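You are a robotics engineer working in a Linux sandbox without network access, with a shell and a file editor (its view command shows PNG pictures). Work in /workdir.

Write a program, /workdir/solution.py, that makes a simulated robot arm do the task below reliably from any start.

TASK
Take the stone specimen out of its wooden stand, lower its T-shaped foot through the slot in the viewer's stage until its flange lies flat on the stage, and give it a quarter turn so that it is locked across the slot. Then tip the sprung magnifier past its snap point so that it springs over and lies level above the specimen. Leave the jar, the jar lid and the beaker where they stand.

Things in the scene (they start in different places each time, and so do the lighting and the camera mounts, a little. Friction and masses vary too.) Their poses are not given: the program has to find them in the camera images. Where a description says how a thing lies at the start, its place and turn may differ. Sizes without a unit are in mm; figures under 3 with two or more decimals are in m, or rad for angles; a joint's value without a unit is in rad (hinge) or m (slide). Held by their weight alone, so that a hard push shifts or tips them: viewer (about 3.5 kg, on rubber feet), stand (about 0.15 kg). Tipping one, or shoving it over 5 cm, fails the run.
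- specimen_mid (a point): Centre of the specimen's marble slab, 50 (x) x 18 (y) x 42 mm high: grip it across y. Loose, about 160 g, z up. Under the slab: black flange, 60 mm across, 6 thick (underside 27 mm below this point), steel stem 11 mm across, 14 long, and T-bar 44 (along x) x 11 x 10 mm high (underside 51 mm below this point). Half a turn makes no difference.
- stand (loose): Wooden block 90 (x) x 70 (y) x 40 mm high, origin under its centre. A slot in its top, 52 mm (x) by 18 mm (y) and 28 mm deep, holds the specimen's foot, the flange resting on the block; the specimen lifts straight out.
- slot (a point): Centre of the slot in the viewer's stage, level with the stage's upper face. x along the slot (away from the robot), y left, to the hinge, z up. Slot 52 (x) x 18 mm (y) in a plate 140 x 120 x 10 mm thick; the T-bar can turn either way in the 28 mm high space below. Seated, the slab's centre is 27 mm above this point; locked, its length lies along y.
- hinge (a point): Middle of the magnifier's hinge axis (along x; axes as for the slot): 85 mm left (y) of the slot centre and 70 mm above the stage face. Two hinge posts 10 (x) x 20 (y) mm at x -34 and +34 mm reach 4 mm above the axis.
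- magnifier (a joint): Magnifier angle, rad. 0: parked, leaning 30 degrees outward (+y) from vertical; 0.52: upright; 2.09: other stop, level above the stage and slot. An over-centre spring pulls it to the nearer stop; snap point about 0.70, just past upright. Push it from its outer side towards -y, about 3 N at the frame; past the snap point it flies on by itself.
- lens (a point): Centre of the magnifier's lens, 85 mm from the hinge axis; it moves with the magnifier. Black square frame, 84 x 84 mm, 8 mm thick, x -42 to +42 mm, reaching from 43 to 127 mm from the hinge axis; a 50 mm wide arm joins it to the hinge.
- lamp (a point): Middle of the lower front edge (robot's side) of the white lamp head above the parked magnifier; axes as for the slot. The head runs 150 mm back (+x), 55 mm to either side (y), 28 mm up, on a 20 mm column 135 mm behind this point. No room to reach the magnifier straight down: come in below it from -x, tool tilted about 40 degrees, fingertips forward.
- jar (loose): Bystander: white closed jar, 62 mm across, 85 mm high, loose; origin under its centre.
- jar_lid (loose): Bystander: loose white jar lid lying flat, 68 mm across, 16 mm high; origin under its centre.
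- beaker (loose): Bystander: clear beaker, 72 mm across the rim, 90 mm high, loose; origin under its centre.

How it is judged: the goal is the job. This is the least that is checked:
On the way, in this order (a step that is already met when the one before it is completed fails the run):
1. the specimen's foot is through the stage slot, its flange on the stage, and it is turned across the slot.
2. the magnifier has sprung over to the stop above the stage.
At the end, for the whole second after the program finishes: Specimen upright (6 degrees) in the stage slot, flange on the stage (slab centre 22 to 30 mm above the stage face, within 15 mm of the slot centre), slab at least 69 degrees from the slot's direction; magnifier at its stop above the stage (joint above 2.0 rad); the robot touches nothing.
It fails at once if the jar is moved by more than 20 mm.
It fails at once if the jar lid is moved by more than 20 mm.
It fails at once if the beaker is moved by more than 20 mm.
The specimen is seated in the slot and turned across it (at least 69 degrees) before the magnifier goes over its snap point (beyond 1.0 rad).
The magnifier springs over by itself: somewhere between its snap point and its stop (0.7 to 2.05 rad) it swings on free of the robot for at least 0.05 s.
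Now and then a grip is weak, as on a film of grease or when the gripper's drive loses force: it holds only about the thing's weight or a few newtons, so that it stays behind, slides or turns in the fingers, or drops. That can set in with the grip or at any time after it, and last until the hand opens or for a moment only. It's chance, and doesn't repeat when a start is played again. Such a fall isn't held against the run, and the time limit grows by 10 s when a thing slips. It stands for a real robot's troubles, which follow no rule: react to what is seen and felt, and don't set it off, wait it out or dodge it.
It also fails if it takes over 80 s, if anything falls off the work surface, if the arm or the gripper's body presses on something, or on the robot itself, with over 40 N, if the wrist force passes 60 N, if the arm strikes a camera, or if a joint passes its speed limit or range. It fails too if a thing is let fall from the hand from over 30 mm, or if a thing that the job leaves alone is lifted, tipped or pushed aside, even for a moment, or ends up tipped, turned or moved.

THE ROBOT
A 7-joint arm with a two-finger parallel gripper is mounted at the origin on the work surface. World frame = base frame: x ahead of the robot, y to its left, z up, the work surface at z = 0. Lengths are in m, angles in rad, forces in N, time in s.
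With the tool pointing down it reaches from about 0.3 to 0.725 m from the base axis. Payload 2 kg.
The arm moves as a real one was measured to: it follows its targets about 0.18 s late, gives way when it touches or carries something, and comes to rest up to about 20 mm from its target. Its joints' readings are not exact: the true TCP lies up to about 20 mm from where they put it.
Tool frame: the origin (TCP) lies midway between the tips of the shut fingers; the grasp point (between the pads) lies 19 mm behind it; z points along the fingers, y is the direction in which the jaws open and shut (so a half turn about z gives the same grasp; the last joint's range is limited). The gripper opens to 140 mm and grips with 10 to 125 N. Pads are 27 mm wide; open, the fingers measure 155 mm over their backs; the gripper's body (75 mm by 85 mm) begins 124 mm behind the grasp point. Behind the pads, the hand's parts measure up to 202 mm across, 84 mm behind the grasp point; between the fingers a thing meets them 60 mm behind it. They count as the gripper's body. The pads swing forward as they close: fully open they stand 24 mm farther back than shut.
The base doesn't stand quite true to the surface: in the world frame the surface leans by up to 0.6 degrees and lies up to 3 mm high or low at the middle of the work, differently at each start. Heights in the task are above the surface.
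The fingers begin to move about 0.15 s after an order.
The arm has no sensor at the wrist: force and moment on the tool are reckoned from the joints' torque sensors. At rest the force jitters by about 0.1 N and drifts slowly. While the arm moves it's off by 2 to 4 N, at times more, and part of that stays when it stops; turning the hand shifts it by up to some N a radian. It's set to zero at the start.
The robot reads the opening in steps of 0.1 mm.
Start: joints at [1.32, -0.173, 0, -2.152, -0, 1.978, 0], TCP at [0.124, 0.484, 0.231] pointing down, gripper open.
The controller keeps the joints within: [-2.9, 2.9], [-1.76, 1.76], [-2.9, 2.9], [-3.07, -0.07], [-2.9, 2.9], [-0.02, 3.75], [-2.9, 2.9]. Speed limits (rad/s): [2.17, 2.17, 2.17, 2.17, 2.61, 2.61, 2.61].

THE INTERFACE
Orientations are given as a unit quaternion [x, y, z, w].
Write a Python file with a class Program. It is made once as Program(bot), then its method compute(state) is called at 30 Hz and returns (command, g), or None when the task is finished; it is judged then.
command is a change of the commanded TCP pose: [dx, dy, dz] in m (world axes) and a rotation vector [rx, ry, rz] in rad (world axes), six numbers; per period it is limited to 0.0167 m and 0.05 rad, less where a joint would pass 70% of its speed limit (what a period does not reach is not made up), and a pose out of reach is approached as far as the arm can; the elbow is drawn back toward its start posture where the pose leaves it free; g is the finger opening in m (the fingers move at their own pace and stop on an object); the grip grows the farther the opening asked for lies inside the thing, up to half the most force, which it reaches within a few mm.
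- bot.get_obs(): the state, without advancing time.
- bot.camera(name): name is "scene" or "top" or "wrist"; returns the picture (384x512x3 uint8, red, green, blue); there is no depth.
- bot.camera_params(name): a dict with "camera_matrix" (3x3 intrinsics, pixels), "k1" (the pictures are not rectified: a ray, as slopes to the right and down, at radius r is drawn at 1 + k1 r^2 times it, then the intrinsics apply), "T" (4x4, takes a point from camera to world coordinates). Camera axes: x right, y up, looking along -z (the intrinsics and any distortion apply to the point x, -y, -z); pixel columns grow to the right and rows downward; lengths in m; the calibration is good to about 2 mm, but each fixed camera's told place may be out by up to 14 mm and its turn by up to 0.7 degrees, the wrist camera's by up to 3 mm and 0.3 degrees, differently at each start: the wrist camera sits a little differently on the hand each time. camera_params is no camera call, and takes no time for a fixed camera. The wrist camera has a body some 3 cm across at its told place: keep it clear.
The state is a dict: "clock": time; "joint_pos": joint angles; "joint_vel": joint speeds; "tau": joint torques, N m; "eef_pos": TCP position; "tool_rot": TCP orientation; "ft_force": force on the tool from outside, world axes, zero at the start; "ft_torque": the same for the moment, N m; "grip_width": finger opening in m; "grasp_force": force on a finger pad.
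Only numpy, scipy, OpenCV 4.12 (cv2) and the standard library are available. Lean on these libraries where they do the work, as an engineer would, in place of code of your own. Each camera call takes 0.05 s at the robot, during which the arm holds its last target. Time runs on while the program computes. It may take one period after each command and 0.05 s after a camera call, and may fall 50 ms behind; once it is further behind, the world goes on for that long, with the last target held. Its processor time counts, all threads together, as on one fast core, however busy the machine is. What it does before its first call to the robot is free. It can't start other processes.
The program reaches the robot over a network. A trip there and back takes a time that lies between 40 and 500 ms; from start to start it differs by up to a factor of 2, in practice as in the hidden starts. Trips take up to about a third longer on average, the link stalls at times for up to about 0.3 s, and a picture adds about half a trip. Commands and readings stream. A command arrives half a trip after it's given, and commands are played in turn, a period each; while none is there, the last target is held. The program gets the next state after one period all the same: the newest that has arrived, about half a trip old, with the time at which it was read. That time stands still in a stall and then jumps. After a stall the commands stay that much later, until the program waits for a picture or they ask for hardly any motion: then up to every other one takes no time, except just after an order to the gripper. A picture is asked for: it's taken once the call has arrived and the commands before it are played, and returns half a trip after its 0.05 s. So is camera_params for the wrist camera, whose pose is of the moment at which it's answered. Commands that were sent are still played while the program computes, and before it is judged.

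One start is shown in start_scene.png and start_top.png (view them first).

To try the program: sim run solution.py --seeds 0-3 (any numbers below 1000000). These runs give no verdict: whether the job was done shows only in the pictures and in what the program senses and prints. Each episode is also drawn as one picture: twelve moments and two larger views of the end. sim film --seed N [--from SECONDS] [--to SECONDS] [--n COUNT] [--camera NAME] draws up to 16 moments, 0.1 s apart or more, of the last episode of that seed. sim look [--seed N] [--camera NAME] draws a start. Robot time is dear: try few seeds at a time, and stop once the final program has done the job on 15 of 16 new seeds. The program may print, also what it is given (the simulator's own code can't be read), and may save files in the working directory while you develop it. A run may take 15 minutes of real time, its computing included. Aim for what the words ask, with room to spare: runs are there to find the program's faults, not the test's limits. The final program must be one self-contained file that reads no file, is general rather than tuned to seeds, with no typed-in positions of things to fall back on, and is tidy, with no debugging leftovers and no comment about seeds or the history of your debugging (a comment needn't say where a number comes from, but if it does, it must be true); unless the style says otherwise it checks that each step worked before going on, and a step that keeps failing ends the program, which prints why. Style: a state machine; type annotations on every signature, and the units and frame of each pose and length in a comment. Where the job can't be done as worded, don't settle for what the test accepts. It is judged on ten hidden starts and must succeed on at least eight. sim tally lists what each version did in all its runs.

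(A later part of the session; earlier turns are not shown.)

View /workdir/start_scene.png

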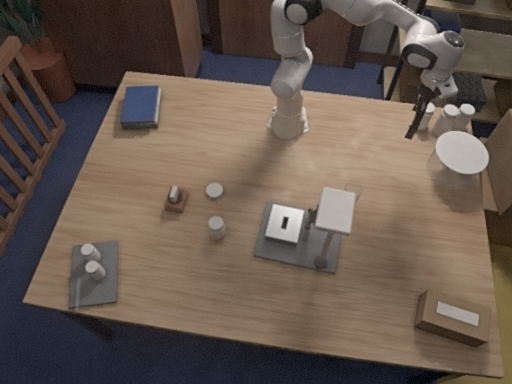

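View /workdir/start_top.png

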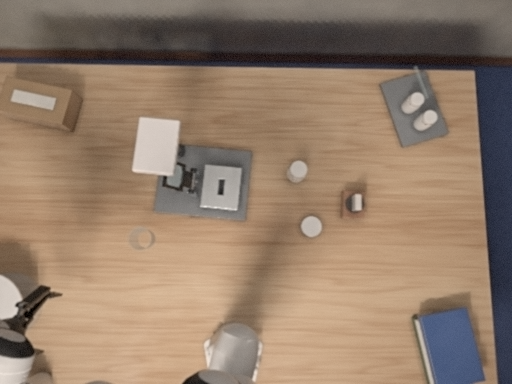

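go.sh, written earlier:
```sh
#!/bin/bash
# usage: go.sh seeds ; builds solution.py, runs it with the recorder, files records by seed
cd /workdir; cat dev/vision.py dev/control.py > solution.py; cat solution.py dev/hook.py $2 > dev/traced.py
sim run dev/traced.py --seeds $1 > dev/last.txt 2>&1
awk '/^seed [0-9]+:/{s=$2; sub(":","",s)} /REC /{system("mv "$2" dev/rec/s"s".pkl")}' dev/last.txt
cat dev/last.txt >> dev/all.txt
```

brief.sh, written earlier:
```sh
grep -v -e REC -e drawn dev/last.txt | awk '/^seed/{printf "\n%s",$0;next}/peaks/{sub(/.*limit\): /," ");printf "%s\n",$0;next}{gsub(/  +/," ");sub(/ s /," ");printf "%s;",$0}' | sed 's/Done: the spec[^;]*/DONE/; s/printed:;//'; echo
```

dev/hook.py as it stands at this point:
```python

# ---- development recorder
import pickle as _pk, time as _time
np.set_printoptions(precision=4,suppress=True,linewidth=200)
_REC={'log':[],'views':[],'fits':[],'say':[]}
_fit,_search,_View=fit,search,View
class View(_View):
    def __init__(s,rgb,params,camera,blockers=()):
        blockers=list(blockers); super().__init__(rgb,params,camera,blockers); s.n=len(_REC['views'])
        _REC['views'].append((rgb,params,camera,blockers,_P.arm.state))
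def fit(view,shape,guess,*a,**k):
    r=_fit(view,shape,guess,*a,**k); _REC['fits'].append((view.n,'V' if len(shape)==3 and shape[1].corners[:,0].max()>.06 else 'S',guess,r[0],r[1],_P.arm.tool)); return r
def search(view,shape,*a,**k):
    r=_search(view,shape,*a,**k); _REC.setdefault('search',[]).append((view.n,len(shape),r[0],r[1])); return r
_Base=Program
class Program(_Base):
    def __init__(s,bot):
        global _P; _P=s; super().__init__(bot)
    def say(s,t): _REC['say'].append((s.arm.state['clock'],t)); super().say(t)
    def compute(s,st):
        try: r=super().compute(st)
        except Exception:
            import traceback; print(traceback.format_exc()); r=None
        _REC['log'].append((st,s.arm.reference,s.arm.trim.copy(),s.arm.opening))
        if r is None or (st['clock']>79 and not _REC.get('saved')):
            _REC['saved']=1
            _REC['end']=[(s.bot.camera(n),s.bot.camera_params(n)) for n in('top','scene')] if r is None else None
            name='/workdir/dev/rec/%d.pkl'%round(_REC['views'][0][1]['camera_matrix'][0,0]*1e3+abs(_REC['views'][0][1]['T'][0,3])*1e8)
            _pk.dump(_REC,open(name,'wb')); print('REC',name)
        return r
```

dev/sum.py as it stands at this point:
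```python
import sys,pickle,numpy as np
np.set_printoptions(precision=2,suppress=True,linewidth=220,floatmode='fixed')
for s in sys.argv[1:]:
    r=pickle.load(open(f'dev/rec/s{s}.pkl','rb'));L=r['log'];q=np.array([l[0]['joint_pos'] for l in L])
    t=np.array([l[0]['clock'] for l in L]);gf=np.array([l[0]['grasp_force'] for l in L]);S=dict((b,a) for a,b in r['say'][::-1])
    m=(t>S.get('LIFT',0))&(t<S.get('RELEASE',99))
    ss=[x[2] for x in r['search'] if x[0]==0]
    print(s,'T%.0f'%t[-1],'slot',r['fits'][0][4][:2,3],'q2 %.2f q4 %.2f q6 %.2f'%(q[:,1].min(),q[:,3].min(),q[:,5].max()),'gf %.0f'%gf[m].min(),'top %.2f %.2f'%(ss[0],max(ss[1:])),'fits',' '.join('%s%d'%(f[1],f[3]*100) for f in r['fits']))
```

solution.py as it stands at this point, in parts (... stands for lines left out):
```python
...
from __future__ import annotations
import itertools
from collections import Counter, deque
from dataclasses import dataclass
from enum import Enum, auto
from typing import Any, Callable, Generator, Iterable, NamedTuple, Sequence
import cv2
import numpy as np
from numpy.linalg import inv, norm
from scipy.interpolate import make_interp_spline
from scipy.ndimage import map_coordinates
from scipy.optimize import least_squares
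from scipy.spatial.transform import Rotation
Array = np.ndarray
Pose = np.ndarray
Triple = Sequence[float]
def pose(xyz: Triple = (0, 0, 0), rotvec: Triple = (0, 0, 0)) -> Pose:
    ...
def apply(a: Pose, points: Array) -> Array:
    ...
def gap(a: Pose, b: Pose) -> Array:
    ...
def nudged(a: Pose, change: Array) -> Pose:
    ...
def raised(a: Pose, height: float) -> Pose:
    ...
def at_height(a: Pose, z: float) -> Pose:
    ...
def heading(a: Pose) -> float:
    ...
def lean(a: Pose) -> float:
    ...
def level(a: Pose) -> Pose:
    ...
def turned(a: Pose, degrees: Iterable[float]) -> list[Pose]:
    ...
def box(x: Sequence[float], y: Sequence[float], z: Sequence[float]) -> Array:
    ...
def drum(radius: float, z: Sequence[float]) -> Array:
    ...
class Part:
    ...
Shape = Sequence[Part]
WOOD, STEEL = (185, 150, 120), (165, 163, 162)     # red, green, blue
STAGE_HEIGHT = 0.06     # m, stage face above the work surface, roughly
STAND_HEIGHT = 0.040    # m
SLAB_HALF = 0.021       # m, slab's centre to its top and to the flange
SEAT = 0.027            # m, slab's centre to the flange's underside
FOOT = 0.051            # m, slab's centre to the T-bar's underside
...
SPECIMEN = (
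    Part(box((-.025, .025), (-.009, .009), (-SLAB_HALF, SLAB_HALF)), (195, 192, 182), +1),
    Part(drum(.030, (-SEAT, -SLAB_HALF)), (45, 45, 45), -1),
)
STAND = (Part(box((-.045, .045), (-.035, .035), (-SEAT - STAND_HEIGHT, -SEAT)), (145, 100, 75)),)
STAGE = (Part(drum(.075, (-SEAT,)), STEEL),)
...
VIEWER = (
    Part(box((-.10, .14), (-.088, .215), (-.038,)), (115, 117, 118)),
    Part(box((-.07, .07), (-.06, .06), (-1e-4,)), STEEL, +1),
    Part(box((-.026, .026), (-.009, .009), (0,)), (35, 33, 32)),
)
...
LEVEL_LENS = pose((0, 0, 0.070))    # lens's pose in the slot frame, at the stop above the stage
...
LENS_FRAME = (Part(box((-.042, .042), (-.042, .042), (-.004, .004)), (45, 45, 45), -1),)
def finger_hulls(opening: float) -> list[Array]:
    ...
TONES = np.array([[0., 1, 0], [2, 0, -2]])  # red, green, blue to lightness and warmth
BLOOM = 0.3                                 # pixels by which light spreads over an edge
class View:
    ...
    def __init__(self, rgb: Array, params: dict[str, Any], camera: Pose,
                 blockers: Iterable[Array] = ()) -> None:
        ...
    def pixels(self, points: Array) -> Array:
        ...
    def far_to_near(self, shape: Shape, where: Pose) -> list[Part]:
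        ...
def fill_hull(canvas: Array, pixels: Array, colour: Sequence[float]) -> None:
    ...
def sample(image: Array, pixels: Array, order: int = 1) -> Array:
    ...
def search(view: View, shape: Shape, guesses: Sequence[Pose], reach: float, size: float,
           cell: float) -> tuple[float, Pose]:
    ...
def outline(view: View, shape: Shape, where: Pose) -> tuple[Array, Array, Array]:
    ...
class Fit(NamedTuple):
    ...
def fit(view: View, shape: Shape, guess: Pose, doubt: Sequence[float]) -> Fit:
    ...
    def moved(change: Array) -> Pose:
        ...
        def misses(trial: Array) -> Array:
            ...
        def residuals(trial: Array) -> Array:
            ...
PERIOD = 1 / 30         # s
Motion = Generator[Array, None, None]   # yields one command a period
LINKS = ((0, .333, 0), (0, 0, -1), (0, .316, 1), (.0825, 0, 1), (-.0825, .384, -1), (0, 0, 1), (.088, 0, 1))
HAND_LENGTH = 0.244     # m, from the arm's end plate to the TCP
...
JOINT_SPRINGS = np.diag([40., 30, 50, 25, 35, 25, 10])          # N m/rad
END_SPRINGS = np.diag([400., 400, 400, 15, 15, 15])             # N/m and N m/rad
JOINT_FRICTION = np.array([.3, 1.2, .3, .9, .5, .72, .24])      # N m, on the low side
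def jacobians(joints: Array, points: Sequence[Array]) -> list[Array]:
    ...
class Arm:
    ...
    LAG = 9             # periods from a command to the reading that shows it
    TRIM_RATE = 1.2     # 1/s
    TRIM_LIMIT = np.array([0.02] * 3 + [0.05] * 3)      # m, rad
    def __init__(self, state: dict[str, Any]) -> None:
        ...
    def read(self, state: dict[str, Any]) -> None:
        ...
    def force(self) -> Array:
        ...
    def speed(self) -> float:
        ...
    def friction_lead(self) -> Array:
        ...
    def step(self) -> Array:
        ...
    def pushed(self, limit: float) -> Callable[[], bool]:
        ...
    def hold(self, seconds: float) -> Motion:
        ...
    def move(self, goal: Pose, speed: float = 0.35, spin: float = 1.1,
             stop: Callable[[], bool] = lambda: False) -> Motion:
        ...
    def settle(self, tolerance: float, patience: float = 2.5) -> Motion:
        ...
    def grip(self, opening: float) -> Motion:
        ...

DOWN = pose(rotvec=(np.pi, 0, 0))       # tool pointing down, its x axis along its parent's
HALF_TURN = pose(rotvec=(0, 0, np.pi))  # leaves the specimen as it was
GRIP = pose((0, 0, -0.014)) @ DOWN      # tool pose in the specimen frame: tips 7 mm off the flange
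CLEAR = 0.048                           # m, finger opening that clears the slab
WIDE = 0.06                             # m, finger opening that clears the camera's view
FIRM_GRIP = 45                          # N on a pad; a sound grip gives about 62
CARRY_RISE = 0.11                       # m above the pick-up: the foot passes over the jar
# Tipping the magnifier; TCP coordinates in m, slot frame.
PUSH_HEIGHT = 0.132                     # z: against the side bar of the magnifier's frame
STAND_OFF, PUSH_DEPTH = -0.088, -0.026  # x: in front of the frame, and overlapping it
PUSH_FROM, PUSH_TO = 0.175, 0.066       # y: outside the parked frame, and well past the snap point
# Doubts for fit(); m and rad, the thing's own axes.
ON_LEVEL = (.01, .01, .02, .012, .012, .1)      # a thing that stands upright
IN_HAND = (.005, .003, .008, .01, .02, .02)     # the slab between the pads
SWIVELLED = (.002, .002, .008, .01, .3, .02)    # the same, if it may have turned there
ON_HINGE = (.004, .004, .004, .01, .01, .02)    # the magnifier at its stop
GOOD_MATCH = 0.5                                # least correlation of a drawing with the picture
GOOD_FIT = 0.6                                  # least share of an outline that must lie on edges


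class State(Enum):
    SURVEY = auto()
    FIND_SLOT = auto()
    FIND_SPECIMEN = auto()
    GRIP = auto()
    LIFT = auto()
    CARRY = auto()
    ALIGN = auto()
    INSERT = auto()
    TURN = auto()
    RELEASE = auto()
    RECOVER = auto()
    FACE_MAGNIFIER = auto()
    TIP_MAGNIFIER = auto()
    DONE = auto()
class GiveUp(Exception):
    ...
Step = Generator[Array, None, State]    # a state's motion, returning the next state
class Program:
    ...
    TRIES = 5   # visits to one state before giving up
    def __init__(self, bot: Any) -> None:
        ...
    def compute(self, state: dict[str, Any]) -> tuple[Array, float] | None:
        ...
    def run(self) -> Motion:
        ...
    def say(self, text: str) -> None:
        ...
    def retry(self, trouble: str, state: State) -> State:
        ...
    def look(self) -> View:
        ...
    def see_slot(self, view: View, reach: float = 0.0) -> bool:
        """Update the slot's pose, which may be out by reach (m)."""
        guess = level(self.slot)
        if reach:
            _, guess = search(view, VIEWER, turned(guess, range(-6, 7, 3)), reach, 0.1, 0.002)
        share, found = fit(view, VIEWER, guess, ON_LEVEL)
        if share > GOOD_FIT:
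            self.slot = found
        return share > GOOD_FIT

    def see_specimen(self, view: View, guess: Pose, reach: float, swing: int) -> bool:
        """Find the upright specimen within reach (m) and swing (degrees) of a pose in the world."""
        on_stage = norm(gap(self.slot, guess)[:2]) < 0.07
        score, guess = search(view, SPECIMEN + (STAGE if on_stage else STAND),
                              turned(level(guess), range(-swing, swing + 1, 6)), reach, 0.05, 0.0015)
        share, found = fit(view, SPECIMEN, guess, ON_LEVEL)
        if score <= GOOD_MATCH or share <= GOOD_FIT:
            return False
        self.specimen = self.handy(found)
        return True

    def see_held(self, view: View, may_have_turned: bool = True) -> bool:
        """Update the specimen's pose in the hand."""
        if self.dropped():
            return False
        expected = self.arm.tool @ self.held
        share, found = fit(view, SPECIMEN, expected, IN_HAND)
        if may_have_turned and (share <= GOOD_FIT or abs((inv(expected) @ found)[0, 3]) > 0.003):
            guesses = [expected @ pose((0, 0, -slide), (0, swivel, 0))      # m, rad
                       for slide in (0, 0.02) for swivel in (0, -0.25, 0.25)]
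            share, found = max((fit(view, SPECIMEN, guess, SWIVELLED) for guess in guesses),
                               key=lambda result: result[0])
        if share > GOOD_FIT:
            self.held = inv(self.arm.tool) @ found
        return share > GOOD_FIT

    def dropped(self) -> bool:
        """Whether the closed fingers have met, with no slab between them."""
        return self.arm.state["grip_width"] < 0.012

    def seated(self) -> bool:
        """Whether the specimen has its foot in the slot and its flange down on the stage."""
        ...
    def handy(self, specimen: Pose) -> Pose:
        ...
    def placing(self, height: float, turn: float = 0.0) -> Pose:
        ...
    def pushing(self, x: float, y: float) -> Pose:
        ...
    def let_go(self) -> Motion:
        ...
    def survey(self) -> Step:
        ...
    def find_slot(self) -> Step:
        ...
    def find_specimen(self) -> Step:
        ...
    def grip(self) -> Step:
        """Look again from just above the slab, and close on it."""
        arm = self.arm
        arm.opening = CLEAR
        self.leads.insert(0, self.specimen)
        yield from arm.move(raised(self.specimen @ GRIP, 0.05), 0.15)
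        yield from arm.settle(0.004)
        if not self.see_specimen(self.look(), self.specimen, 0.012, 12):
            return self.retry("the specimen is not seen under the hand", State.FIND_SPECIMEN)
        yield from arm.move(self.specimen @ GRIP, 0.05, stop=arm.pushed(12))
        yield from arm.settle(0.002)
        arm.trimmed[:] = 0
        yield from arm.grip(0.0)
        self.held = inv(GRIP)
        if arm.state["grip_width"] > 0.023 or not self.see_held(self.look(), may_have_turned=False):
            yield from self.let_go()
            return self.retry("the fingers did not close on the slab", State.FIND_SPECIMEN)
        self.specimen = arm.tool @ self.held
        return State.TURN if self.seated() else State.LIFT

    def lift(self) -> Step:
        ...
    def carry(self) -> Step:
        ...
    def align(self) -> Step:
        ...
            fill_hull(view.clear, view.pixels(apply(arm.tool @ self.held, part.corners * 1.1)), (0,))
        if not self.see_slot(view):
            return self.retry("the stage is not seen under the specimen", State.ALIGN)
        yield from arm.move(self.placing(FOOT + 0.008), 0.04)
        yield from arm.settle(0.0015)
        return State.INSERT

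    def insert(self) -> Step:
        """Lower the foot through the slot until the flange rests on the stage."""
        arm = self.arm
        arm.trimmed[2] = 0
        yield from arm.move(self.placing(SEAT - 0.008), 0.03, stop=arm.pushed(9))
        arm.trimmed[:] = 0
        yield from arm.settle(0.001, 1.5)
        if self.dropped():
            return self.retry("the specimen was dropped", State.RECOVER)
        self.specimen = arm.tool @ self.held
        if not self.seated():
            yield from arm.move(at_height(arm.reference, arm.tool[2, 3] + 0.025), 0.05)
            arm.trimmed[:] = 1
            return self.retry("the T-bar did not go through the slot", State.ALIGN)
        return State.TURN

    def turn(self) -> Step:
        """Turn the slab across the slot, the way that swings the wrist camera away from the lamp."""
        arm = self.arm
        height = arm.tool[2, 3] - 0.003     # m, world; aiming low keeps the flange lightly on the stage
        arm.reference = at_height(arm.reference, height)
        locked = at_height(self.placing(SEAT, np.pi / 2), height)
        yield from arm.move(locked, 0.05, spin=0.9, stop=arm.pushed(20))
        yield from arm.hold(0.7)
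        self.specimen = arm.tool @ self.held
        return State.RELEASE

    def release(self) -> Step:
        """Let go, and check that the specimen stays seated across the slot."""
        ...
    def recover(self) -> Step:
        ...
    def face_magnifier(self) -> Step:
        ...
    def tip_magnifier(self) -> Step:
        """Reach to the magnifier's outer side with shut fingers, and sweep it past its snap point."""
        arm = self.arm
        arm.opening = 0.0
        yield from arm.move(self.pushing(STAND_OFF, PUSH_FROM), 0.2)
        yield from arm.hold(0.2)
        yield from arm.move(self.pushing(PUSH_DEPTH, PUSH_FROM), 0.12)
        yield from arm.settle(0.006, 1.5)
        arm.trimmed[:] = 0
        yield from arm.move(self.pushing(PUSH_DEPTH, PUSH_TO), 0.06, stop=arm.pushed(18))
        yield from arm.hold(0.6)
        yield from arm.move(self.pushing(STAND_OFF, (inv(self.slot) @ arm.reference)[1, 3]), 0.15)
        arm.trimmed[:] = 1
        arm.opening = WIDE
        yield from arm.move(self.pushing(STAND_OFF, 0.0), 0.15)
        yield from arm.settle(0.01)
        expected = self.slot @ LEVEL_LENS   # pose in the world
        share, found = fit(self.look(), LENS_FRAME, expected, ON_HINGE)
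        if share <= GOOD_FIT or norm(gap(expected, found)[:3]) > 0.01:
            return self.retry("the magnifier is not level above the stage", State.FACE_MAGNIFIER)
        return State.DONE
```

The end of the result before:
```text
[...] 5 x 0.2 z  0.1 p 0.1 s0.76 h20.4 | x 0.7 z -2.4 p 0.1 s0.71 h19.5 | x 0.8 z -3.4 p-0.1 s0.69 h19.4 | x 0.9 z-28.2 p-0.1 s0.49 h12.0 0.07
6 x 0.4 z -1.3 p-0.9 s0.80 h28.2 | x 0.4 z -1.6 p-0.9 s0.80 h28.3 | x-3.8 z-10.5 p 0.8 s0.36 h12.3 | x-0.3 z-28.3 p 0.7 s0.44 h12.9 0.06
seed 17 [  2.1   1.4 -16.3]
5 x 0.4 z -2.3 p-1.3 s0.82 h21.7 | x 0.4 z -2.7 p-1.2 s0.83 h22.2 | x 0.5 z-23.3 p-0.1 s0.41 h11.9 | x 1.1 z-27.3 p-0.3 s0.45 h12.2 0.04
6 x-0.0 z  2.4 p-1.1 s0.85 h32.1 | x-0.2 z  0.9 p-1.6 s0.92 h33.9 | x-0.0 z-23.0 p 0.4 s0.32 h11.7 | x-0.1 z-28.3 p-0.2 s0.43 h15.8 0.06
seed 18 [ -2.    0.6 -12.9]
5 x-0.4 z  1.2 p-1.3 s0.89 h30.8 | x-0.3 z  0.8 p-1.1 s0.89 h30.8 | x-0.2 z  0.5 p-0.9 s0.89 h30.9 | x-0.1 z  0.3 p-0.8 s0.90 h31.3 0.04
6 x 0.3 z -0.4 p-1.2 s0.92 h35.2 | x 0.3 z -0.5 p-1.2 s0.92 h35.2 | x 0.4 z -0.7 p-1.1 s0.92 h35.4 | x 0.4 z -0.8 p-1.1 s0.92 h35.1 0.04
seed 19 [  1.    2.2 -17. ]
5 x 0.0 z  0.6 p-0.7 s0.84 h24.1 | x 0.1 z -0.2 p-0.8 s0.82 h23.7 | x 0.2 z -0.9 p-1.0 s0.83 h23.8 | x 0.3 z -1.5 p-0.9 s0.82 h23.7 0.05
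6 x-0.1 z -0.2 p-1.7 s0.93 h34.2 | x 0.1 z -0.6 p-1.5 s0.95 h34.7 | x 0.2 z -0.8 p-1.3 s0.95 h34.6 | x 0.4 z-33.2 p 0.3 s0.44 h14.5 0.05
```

```bash
cd /workdir; python3 - <<'E'
import sys,pickle; sys.path.insert(0,'.'); sys.path.insert(0,'dev')
import solution as V, viz, cv2, numpy as np
r=pickle.load(open('dev/rec/slid14.pkl','rb'));f=[f for f in r['fits'] if f[0]==4][0];base=V.inv(f[5])@f[4];ims=[]
for n in(7,9):
    v=V.View(*r['views'][n][:4]);tool=[f[5] for f in r['fits'] if f[0]==n][0]
    ims.append(viz.draw(V,v,[],6,(210,165,315,280)))
    for sl in(0,.024): ims.append(viz.draw(V,v,[(V.SPECIMEN,V.fit(v,V.SPECIMEN,tool@base@V.pose((0,0,-sl)),V.IN_HAND).pose)],6,(210,165,315,280)))
cv2.imwrite('dev/m.png',viz.grid(ims,3))
E
```

View /workdir/dev/m.png

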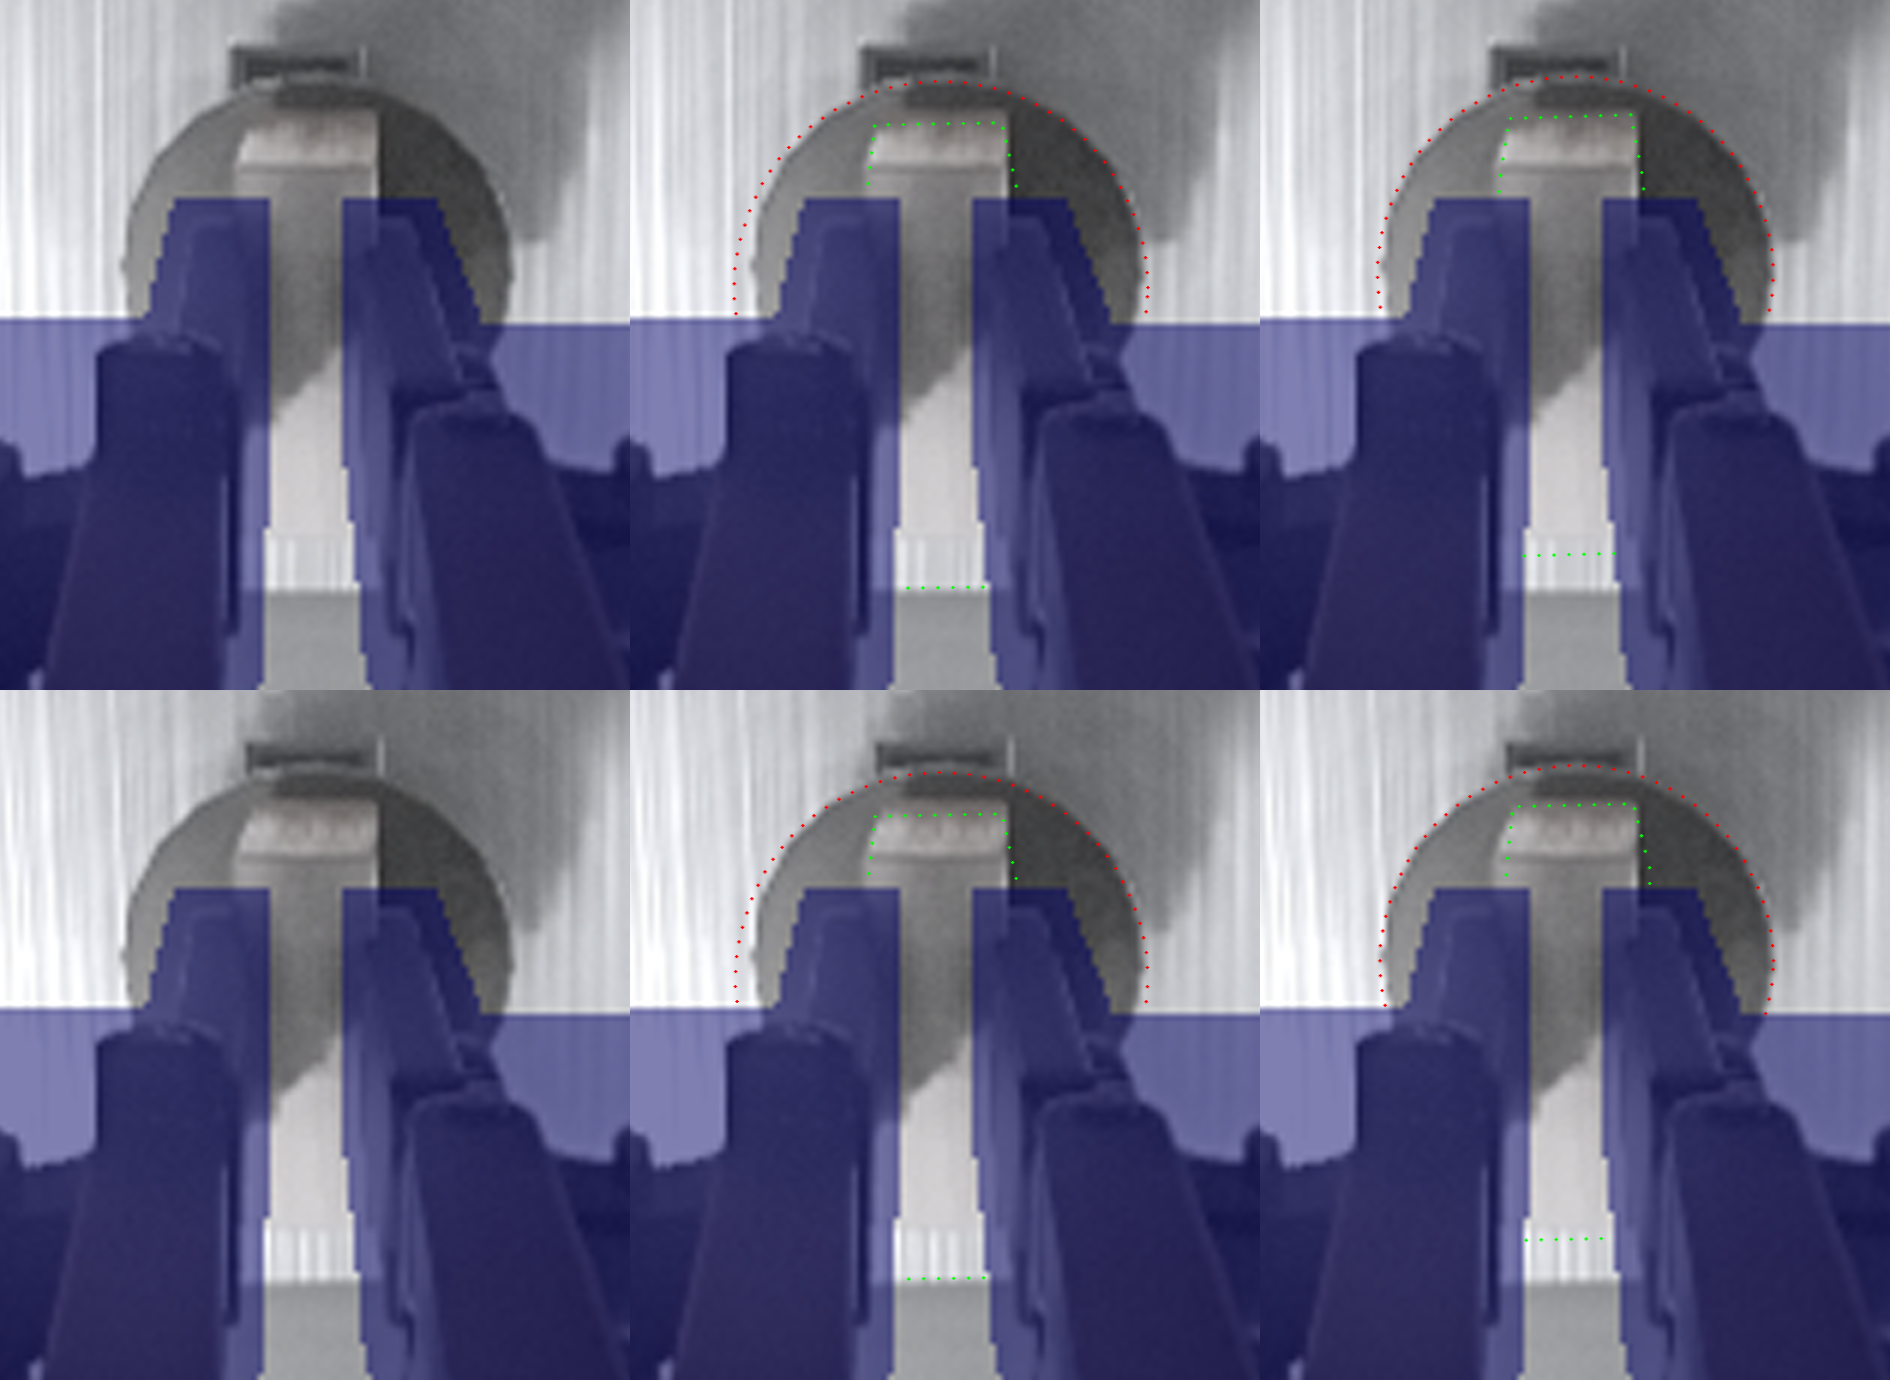

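```bash
cd /workdir; python3 - <<'E'
s=open('dev/job.py').read()
s=s.replace("SWIVELLED = (.002, .002, .008, .01, .3, .02)    # the same, if it may have turned there","SLIPPED = (.003, .003, .01, .08, .2, .02)       # the same, if it has slid or turned there")
s=s.replace('''        share, found = fit(view, VIEWER, guess, ON_LEVEL)
        if share > GOOD_FIT:
            self.slot = found
        return share > GOOD_FIT
''','''        found = fit(view, VIEWER, guess, ON_LEVEL)
        if found.share <= GOOD_FIT:
            return False
        self.slot = found.pose
        return True
''').replace('''        share, found = fit(view, SPECIMEN, guess, ON_LEVEL)
        if score <= GOOD_MATCH or share <= GOOD_FIT:
            return False
        self.specimen = self.handy(found)
''','''        found = fit(view, SPECIMEN, guess, ON_LEVEL)
        if score <= GOOD_MATCH or found.share <= GOOD_FIT:
            return False
        self.specimen = self.handy(found.pose)
''')
a=s.index("    def see_held"); b=s.index("    def dropped")
s=s[:a]+'''    def see_held(self, view: View, may_have_slipped: bool = True) -> bool:
        """Update the specimen's pose in the hand."""
        if self.dropped():
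            return False
        expected = self.arm.tool @ self.held    # pose in the world
        found = fit(view, SPECIMEN, expected, IN_HAND)
        along, _, up = (inv(expected) @ found.pose)[:3, 3]  # m, specimen frame
        if may_have_slipped and (found.share <= GOOD_FIT or abs(along) > 0.003 or abs(up) > 0.005):
            guesses = [expected @ pose((0, 0, -slide), (0, swivel, 0))      # m, rad
                       for slide in (0, 0.015, 0.03) for swivel in (0, -0.2, 0.2)]
            found = max([found, *(fit(view, SPECIMEN, guess, SLIPPED) for guess in guesses)],
                        key=lambda result: result.sharpness)
        if found.share <= GOOD_FIT:
            return False
        self.held = inv(self.arm.tool) @ found.pose
        return True

'''+s[b:]
s=s.replace("may_have_turned=False","may_have_slipped=False")
a=s.index("    def insert(self"); b=s.index("    def turn(self")
s=s[:a]+'''    def insert(self) -> Step:
        """Lower the foot through the slot until the flange rests on the stage."""
        arm = self.arm
        arm.trimmed[2] = 0
        yield from arm.move(self.placing(SEAT - 0.008), 0.03, stop=arm.pushed(7))
        arm.trimmed[:] = 0
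        arm.reference = at_height(arm.reference, max(arm.reference[2, 3], arm.tool[2, 3] - 0.015))
        yield from arm.settle(0.001, 1.0)
        arm.reference = at_height(arm.reference, arm.tool[2, 3] - REST)
        if self.dropped():
            return self.retry("the specimen was dropped", State.RECOVER)
        self.specimen = arm.tool @ self.held
        if self.seated():
            return State.TURN
        # Stopped short: either the T-bar stands on the stage, or the specimen hangs lower than it did.
        if self.see_held(self.look()):
            self.specimen = arm.tool @ self.held
            if self.specimen[2, 3] - self.slot[2, 3] < FOOT - 0.007:
                return self.retry("the specimen slid into the slot", State.RELEASE)
        yield from arm.move(raised(arm.reference, 0.025), 0.05)
        arm.trimmed[:] = 1
        return self.retry("the T-bar did not go through the slot", State.ALIGN)

'''+s[b:]
s=s.replace('''        height = arm.tool[2, 3] - 0.003     # m, world; aiming low keeps the flange lightly on the stage
        arm.reference = at_height(arm.reference, height)
        locked = at_height(self.placing(SEAT, np.pi / 2), height)
''','''        locked = at_height(self.placing(SEAT, np.pi / 2), arm.tool[2, 3] - REST)
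''')
s=s.replace("CARRY_RISE =","REST = 0.003                            # m; aiming this low keeps the flange lightly on the stage\nCARRY_RISE =")
s=s.replace('''        share, found = fit(self.look(), LENS_FRAME, expected, ON_HINGE)
        if share <= GOOD_FIT or norm(gap(expected, found)[:3]) > 0.01:''','''        found = fit(self.look(), LENS_FRAME, expected, ON_HINGE)
        if found.share <= GOOD_FIT or norm(gap(expected, found.pose)[:3]) > 0.01:''')
open('dev/job.py','w').write(s)
s=open('dev/hook.py').read()
s=s.replace("guess,r[0],r[1],_P","guess,r.share,r.pose,_P")
open('dev/hook.py','w').write(s)
E
cat dev/vision.py dev/motion.py dev/job.py > solution.py
cat > dev/a13.py <<'E'
import sys,pickle,time; sys.path.insert(0,'.')
import solution as V, cv2, numpy as np, types
from scipy.spatial.transform import Rotation as R
cv2.setNumThreads(1)
np.set_printoptions(precision=2,suppress=True,linewidth=220)
r=pickle.load(open('dev/rec/slid14.pkl','rb'));f=[f for f in r['fits'] if f[0]==4][0];base=V.inv(f[5])@f[4]
for n in(5,6,7,8,9,10):
    P=V.Program.__new__(V.Program);P.held=base;P.arm=types.SimpleNamespace(tool=[f[5] for f in r['fits'] if f[0]==n][0],state={'grip_width':.016})
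    t=time.time();ok=P.see_held(V.View(*r['views'][n][:4]));H=V.inv(base)@P.held;print(n,ok,H[:3,3]*1e3,R.from_matrix(H[:3,:3]).as_euler('xyz',True),'%.2f'%(time.time()-t))
o={};neg=[];dd={}
for s in [2,3,4,5,6,7,10,11,12,13,16,17,18,19]:
    r=pickle.load(open(f'dev/rec/s{s}.pkl','rb'))
    for m,k,g,sh,P,t in r['fits']:
        if m>9: continue
        S,d=(V.VIEWER,V.ON_LEVEL) if k=='V' else (V.LENS_FRAME,V.ON_HINGE) if m==9 else (V.SPECIMEN,V.IN_HAND if m in(4,5,6) else V.ON_LEVEL)
        v=V.View(*r['views'][m][:4]);F=V.fit(v,S,g,d);o.setdefault((m,k),[]).append(F.share);dd.setdefault((m,k),[]).append(V.norm(F.pose[:3,3]-P[:3,3])*1e3)
        if m==8: F=V.fit(v,V.LENS_FRAME,P@V.LEVEL_LENS,V.ON_HINGE);neg.append(F.share)
for k in o: print(k,'min share %.2f max change %.1f mm'%(min(o[k]),max(dd[k])))
print('parked',np.array(neg))
E
python3 dev/a13.py; dev/go.sh 14 dev/inj_b.py; sh dev/brief.sh
```

```text
5 True [ 0.39  0.01 -0.43] [-0.17 -0.85 -0.55] 0.01
6 True [ 0.67  0.24 -0.97] [-0.16 -0.97 -0.16] 0.01
7 True [  7.27   0.88 -24.41] [ 5.93 10.44  1.06] 0.11
8 True [  5.16   1.79 -22.7 ] [3.26 5.07 0.81] 0.09
9 True [  7.35   0.83 -24.39] [ 6.04 10.6   0.98] 0.10
10 True [  6.93   1.03 -25.28] [5.78 9.06 1.07] 0.10
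(1, 'V') min share 0.95 max change 0.4 mm
(2, 'S') min share 0.83 max change 2.9 mm
(3, 'S') min share 0.89 max change 1.6 mm
(4, 'S') min share 0.75 max change 2.3 mm
(5, 'S') min share 0.67 max change 3.2 mm
(6, 'S') min share 0.82 max change 1.0 mm
(6, 'V') min share 0.90 max change 0.8 mm
(7, 'V') min share 0.94 max change 0.2 mm
(7, 'S') min share 0.79 max change 1.0 mm
(8, 'V') min share 0.83 max change 4.3 mm
(9, 'S') min share 0.86 max change 1.2 mm
parked [0.49 0.36 0.13 0.05 0.28 0.28 0.03 0.22 0.17 0.32 0.05 0.24 0.15 0.09]

seed 14: ran (51.98 s, 0.82 s of it while the program computed) {'wrist_N': 16.22, 'joint_speed': 0.46}
  0.1 SURVEY; 2.8 FIND_SLOT; 4.4 FIND_SPECIMEN; 6.2 GRIP; 10.8 LIFT; 13.4 CARRY; 15.6 ALIGN; 17.8 INSERT; 21.7 the specimen slid into the slot; 21.7 RELEASE; 23.9 the specimen is not seated; 23.9 GRIP; 29.4 the fingers did not close on the slab; 29.4 FIND_SPECIMEN; 30.7 GRIP; 36.1 the fingers did not close on the slab; 36.1 FIND_SPECIMEN; 37.2 GRIP; 42.5 the fingers did not close on the slab; 42.5 FIND_SPECIMEN; 43.5 GRIP; 49.1 the fingers did not close on the slab; 49.1 FIND_SPECIMEN; 50.1 Giving up in GRIP: the fingers did not close on the slab, after 5 tries.;1 run;
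```

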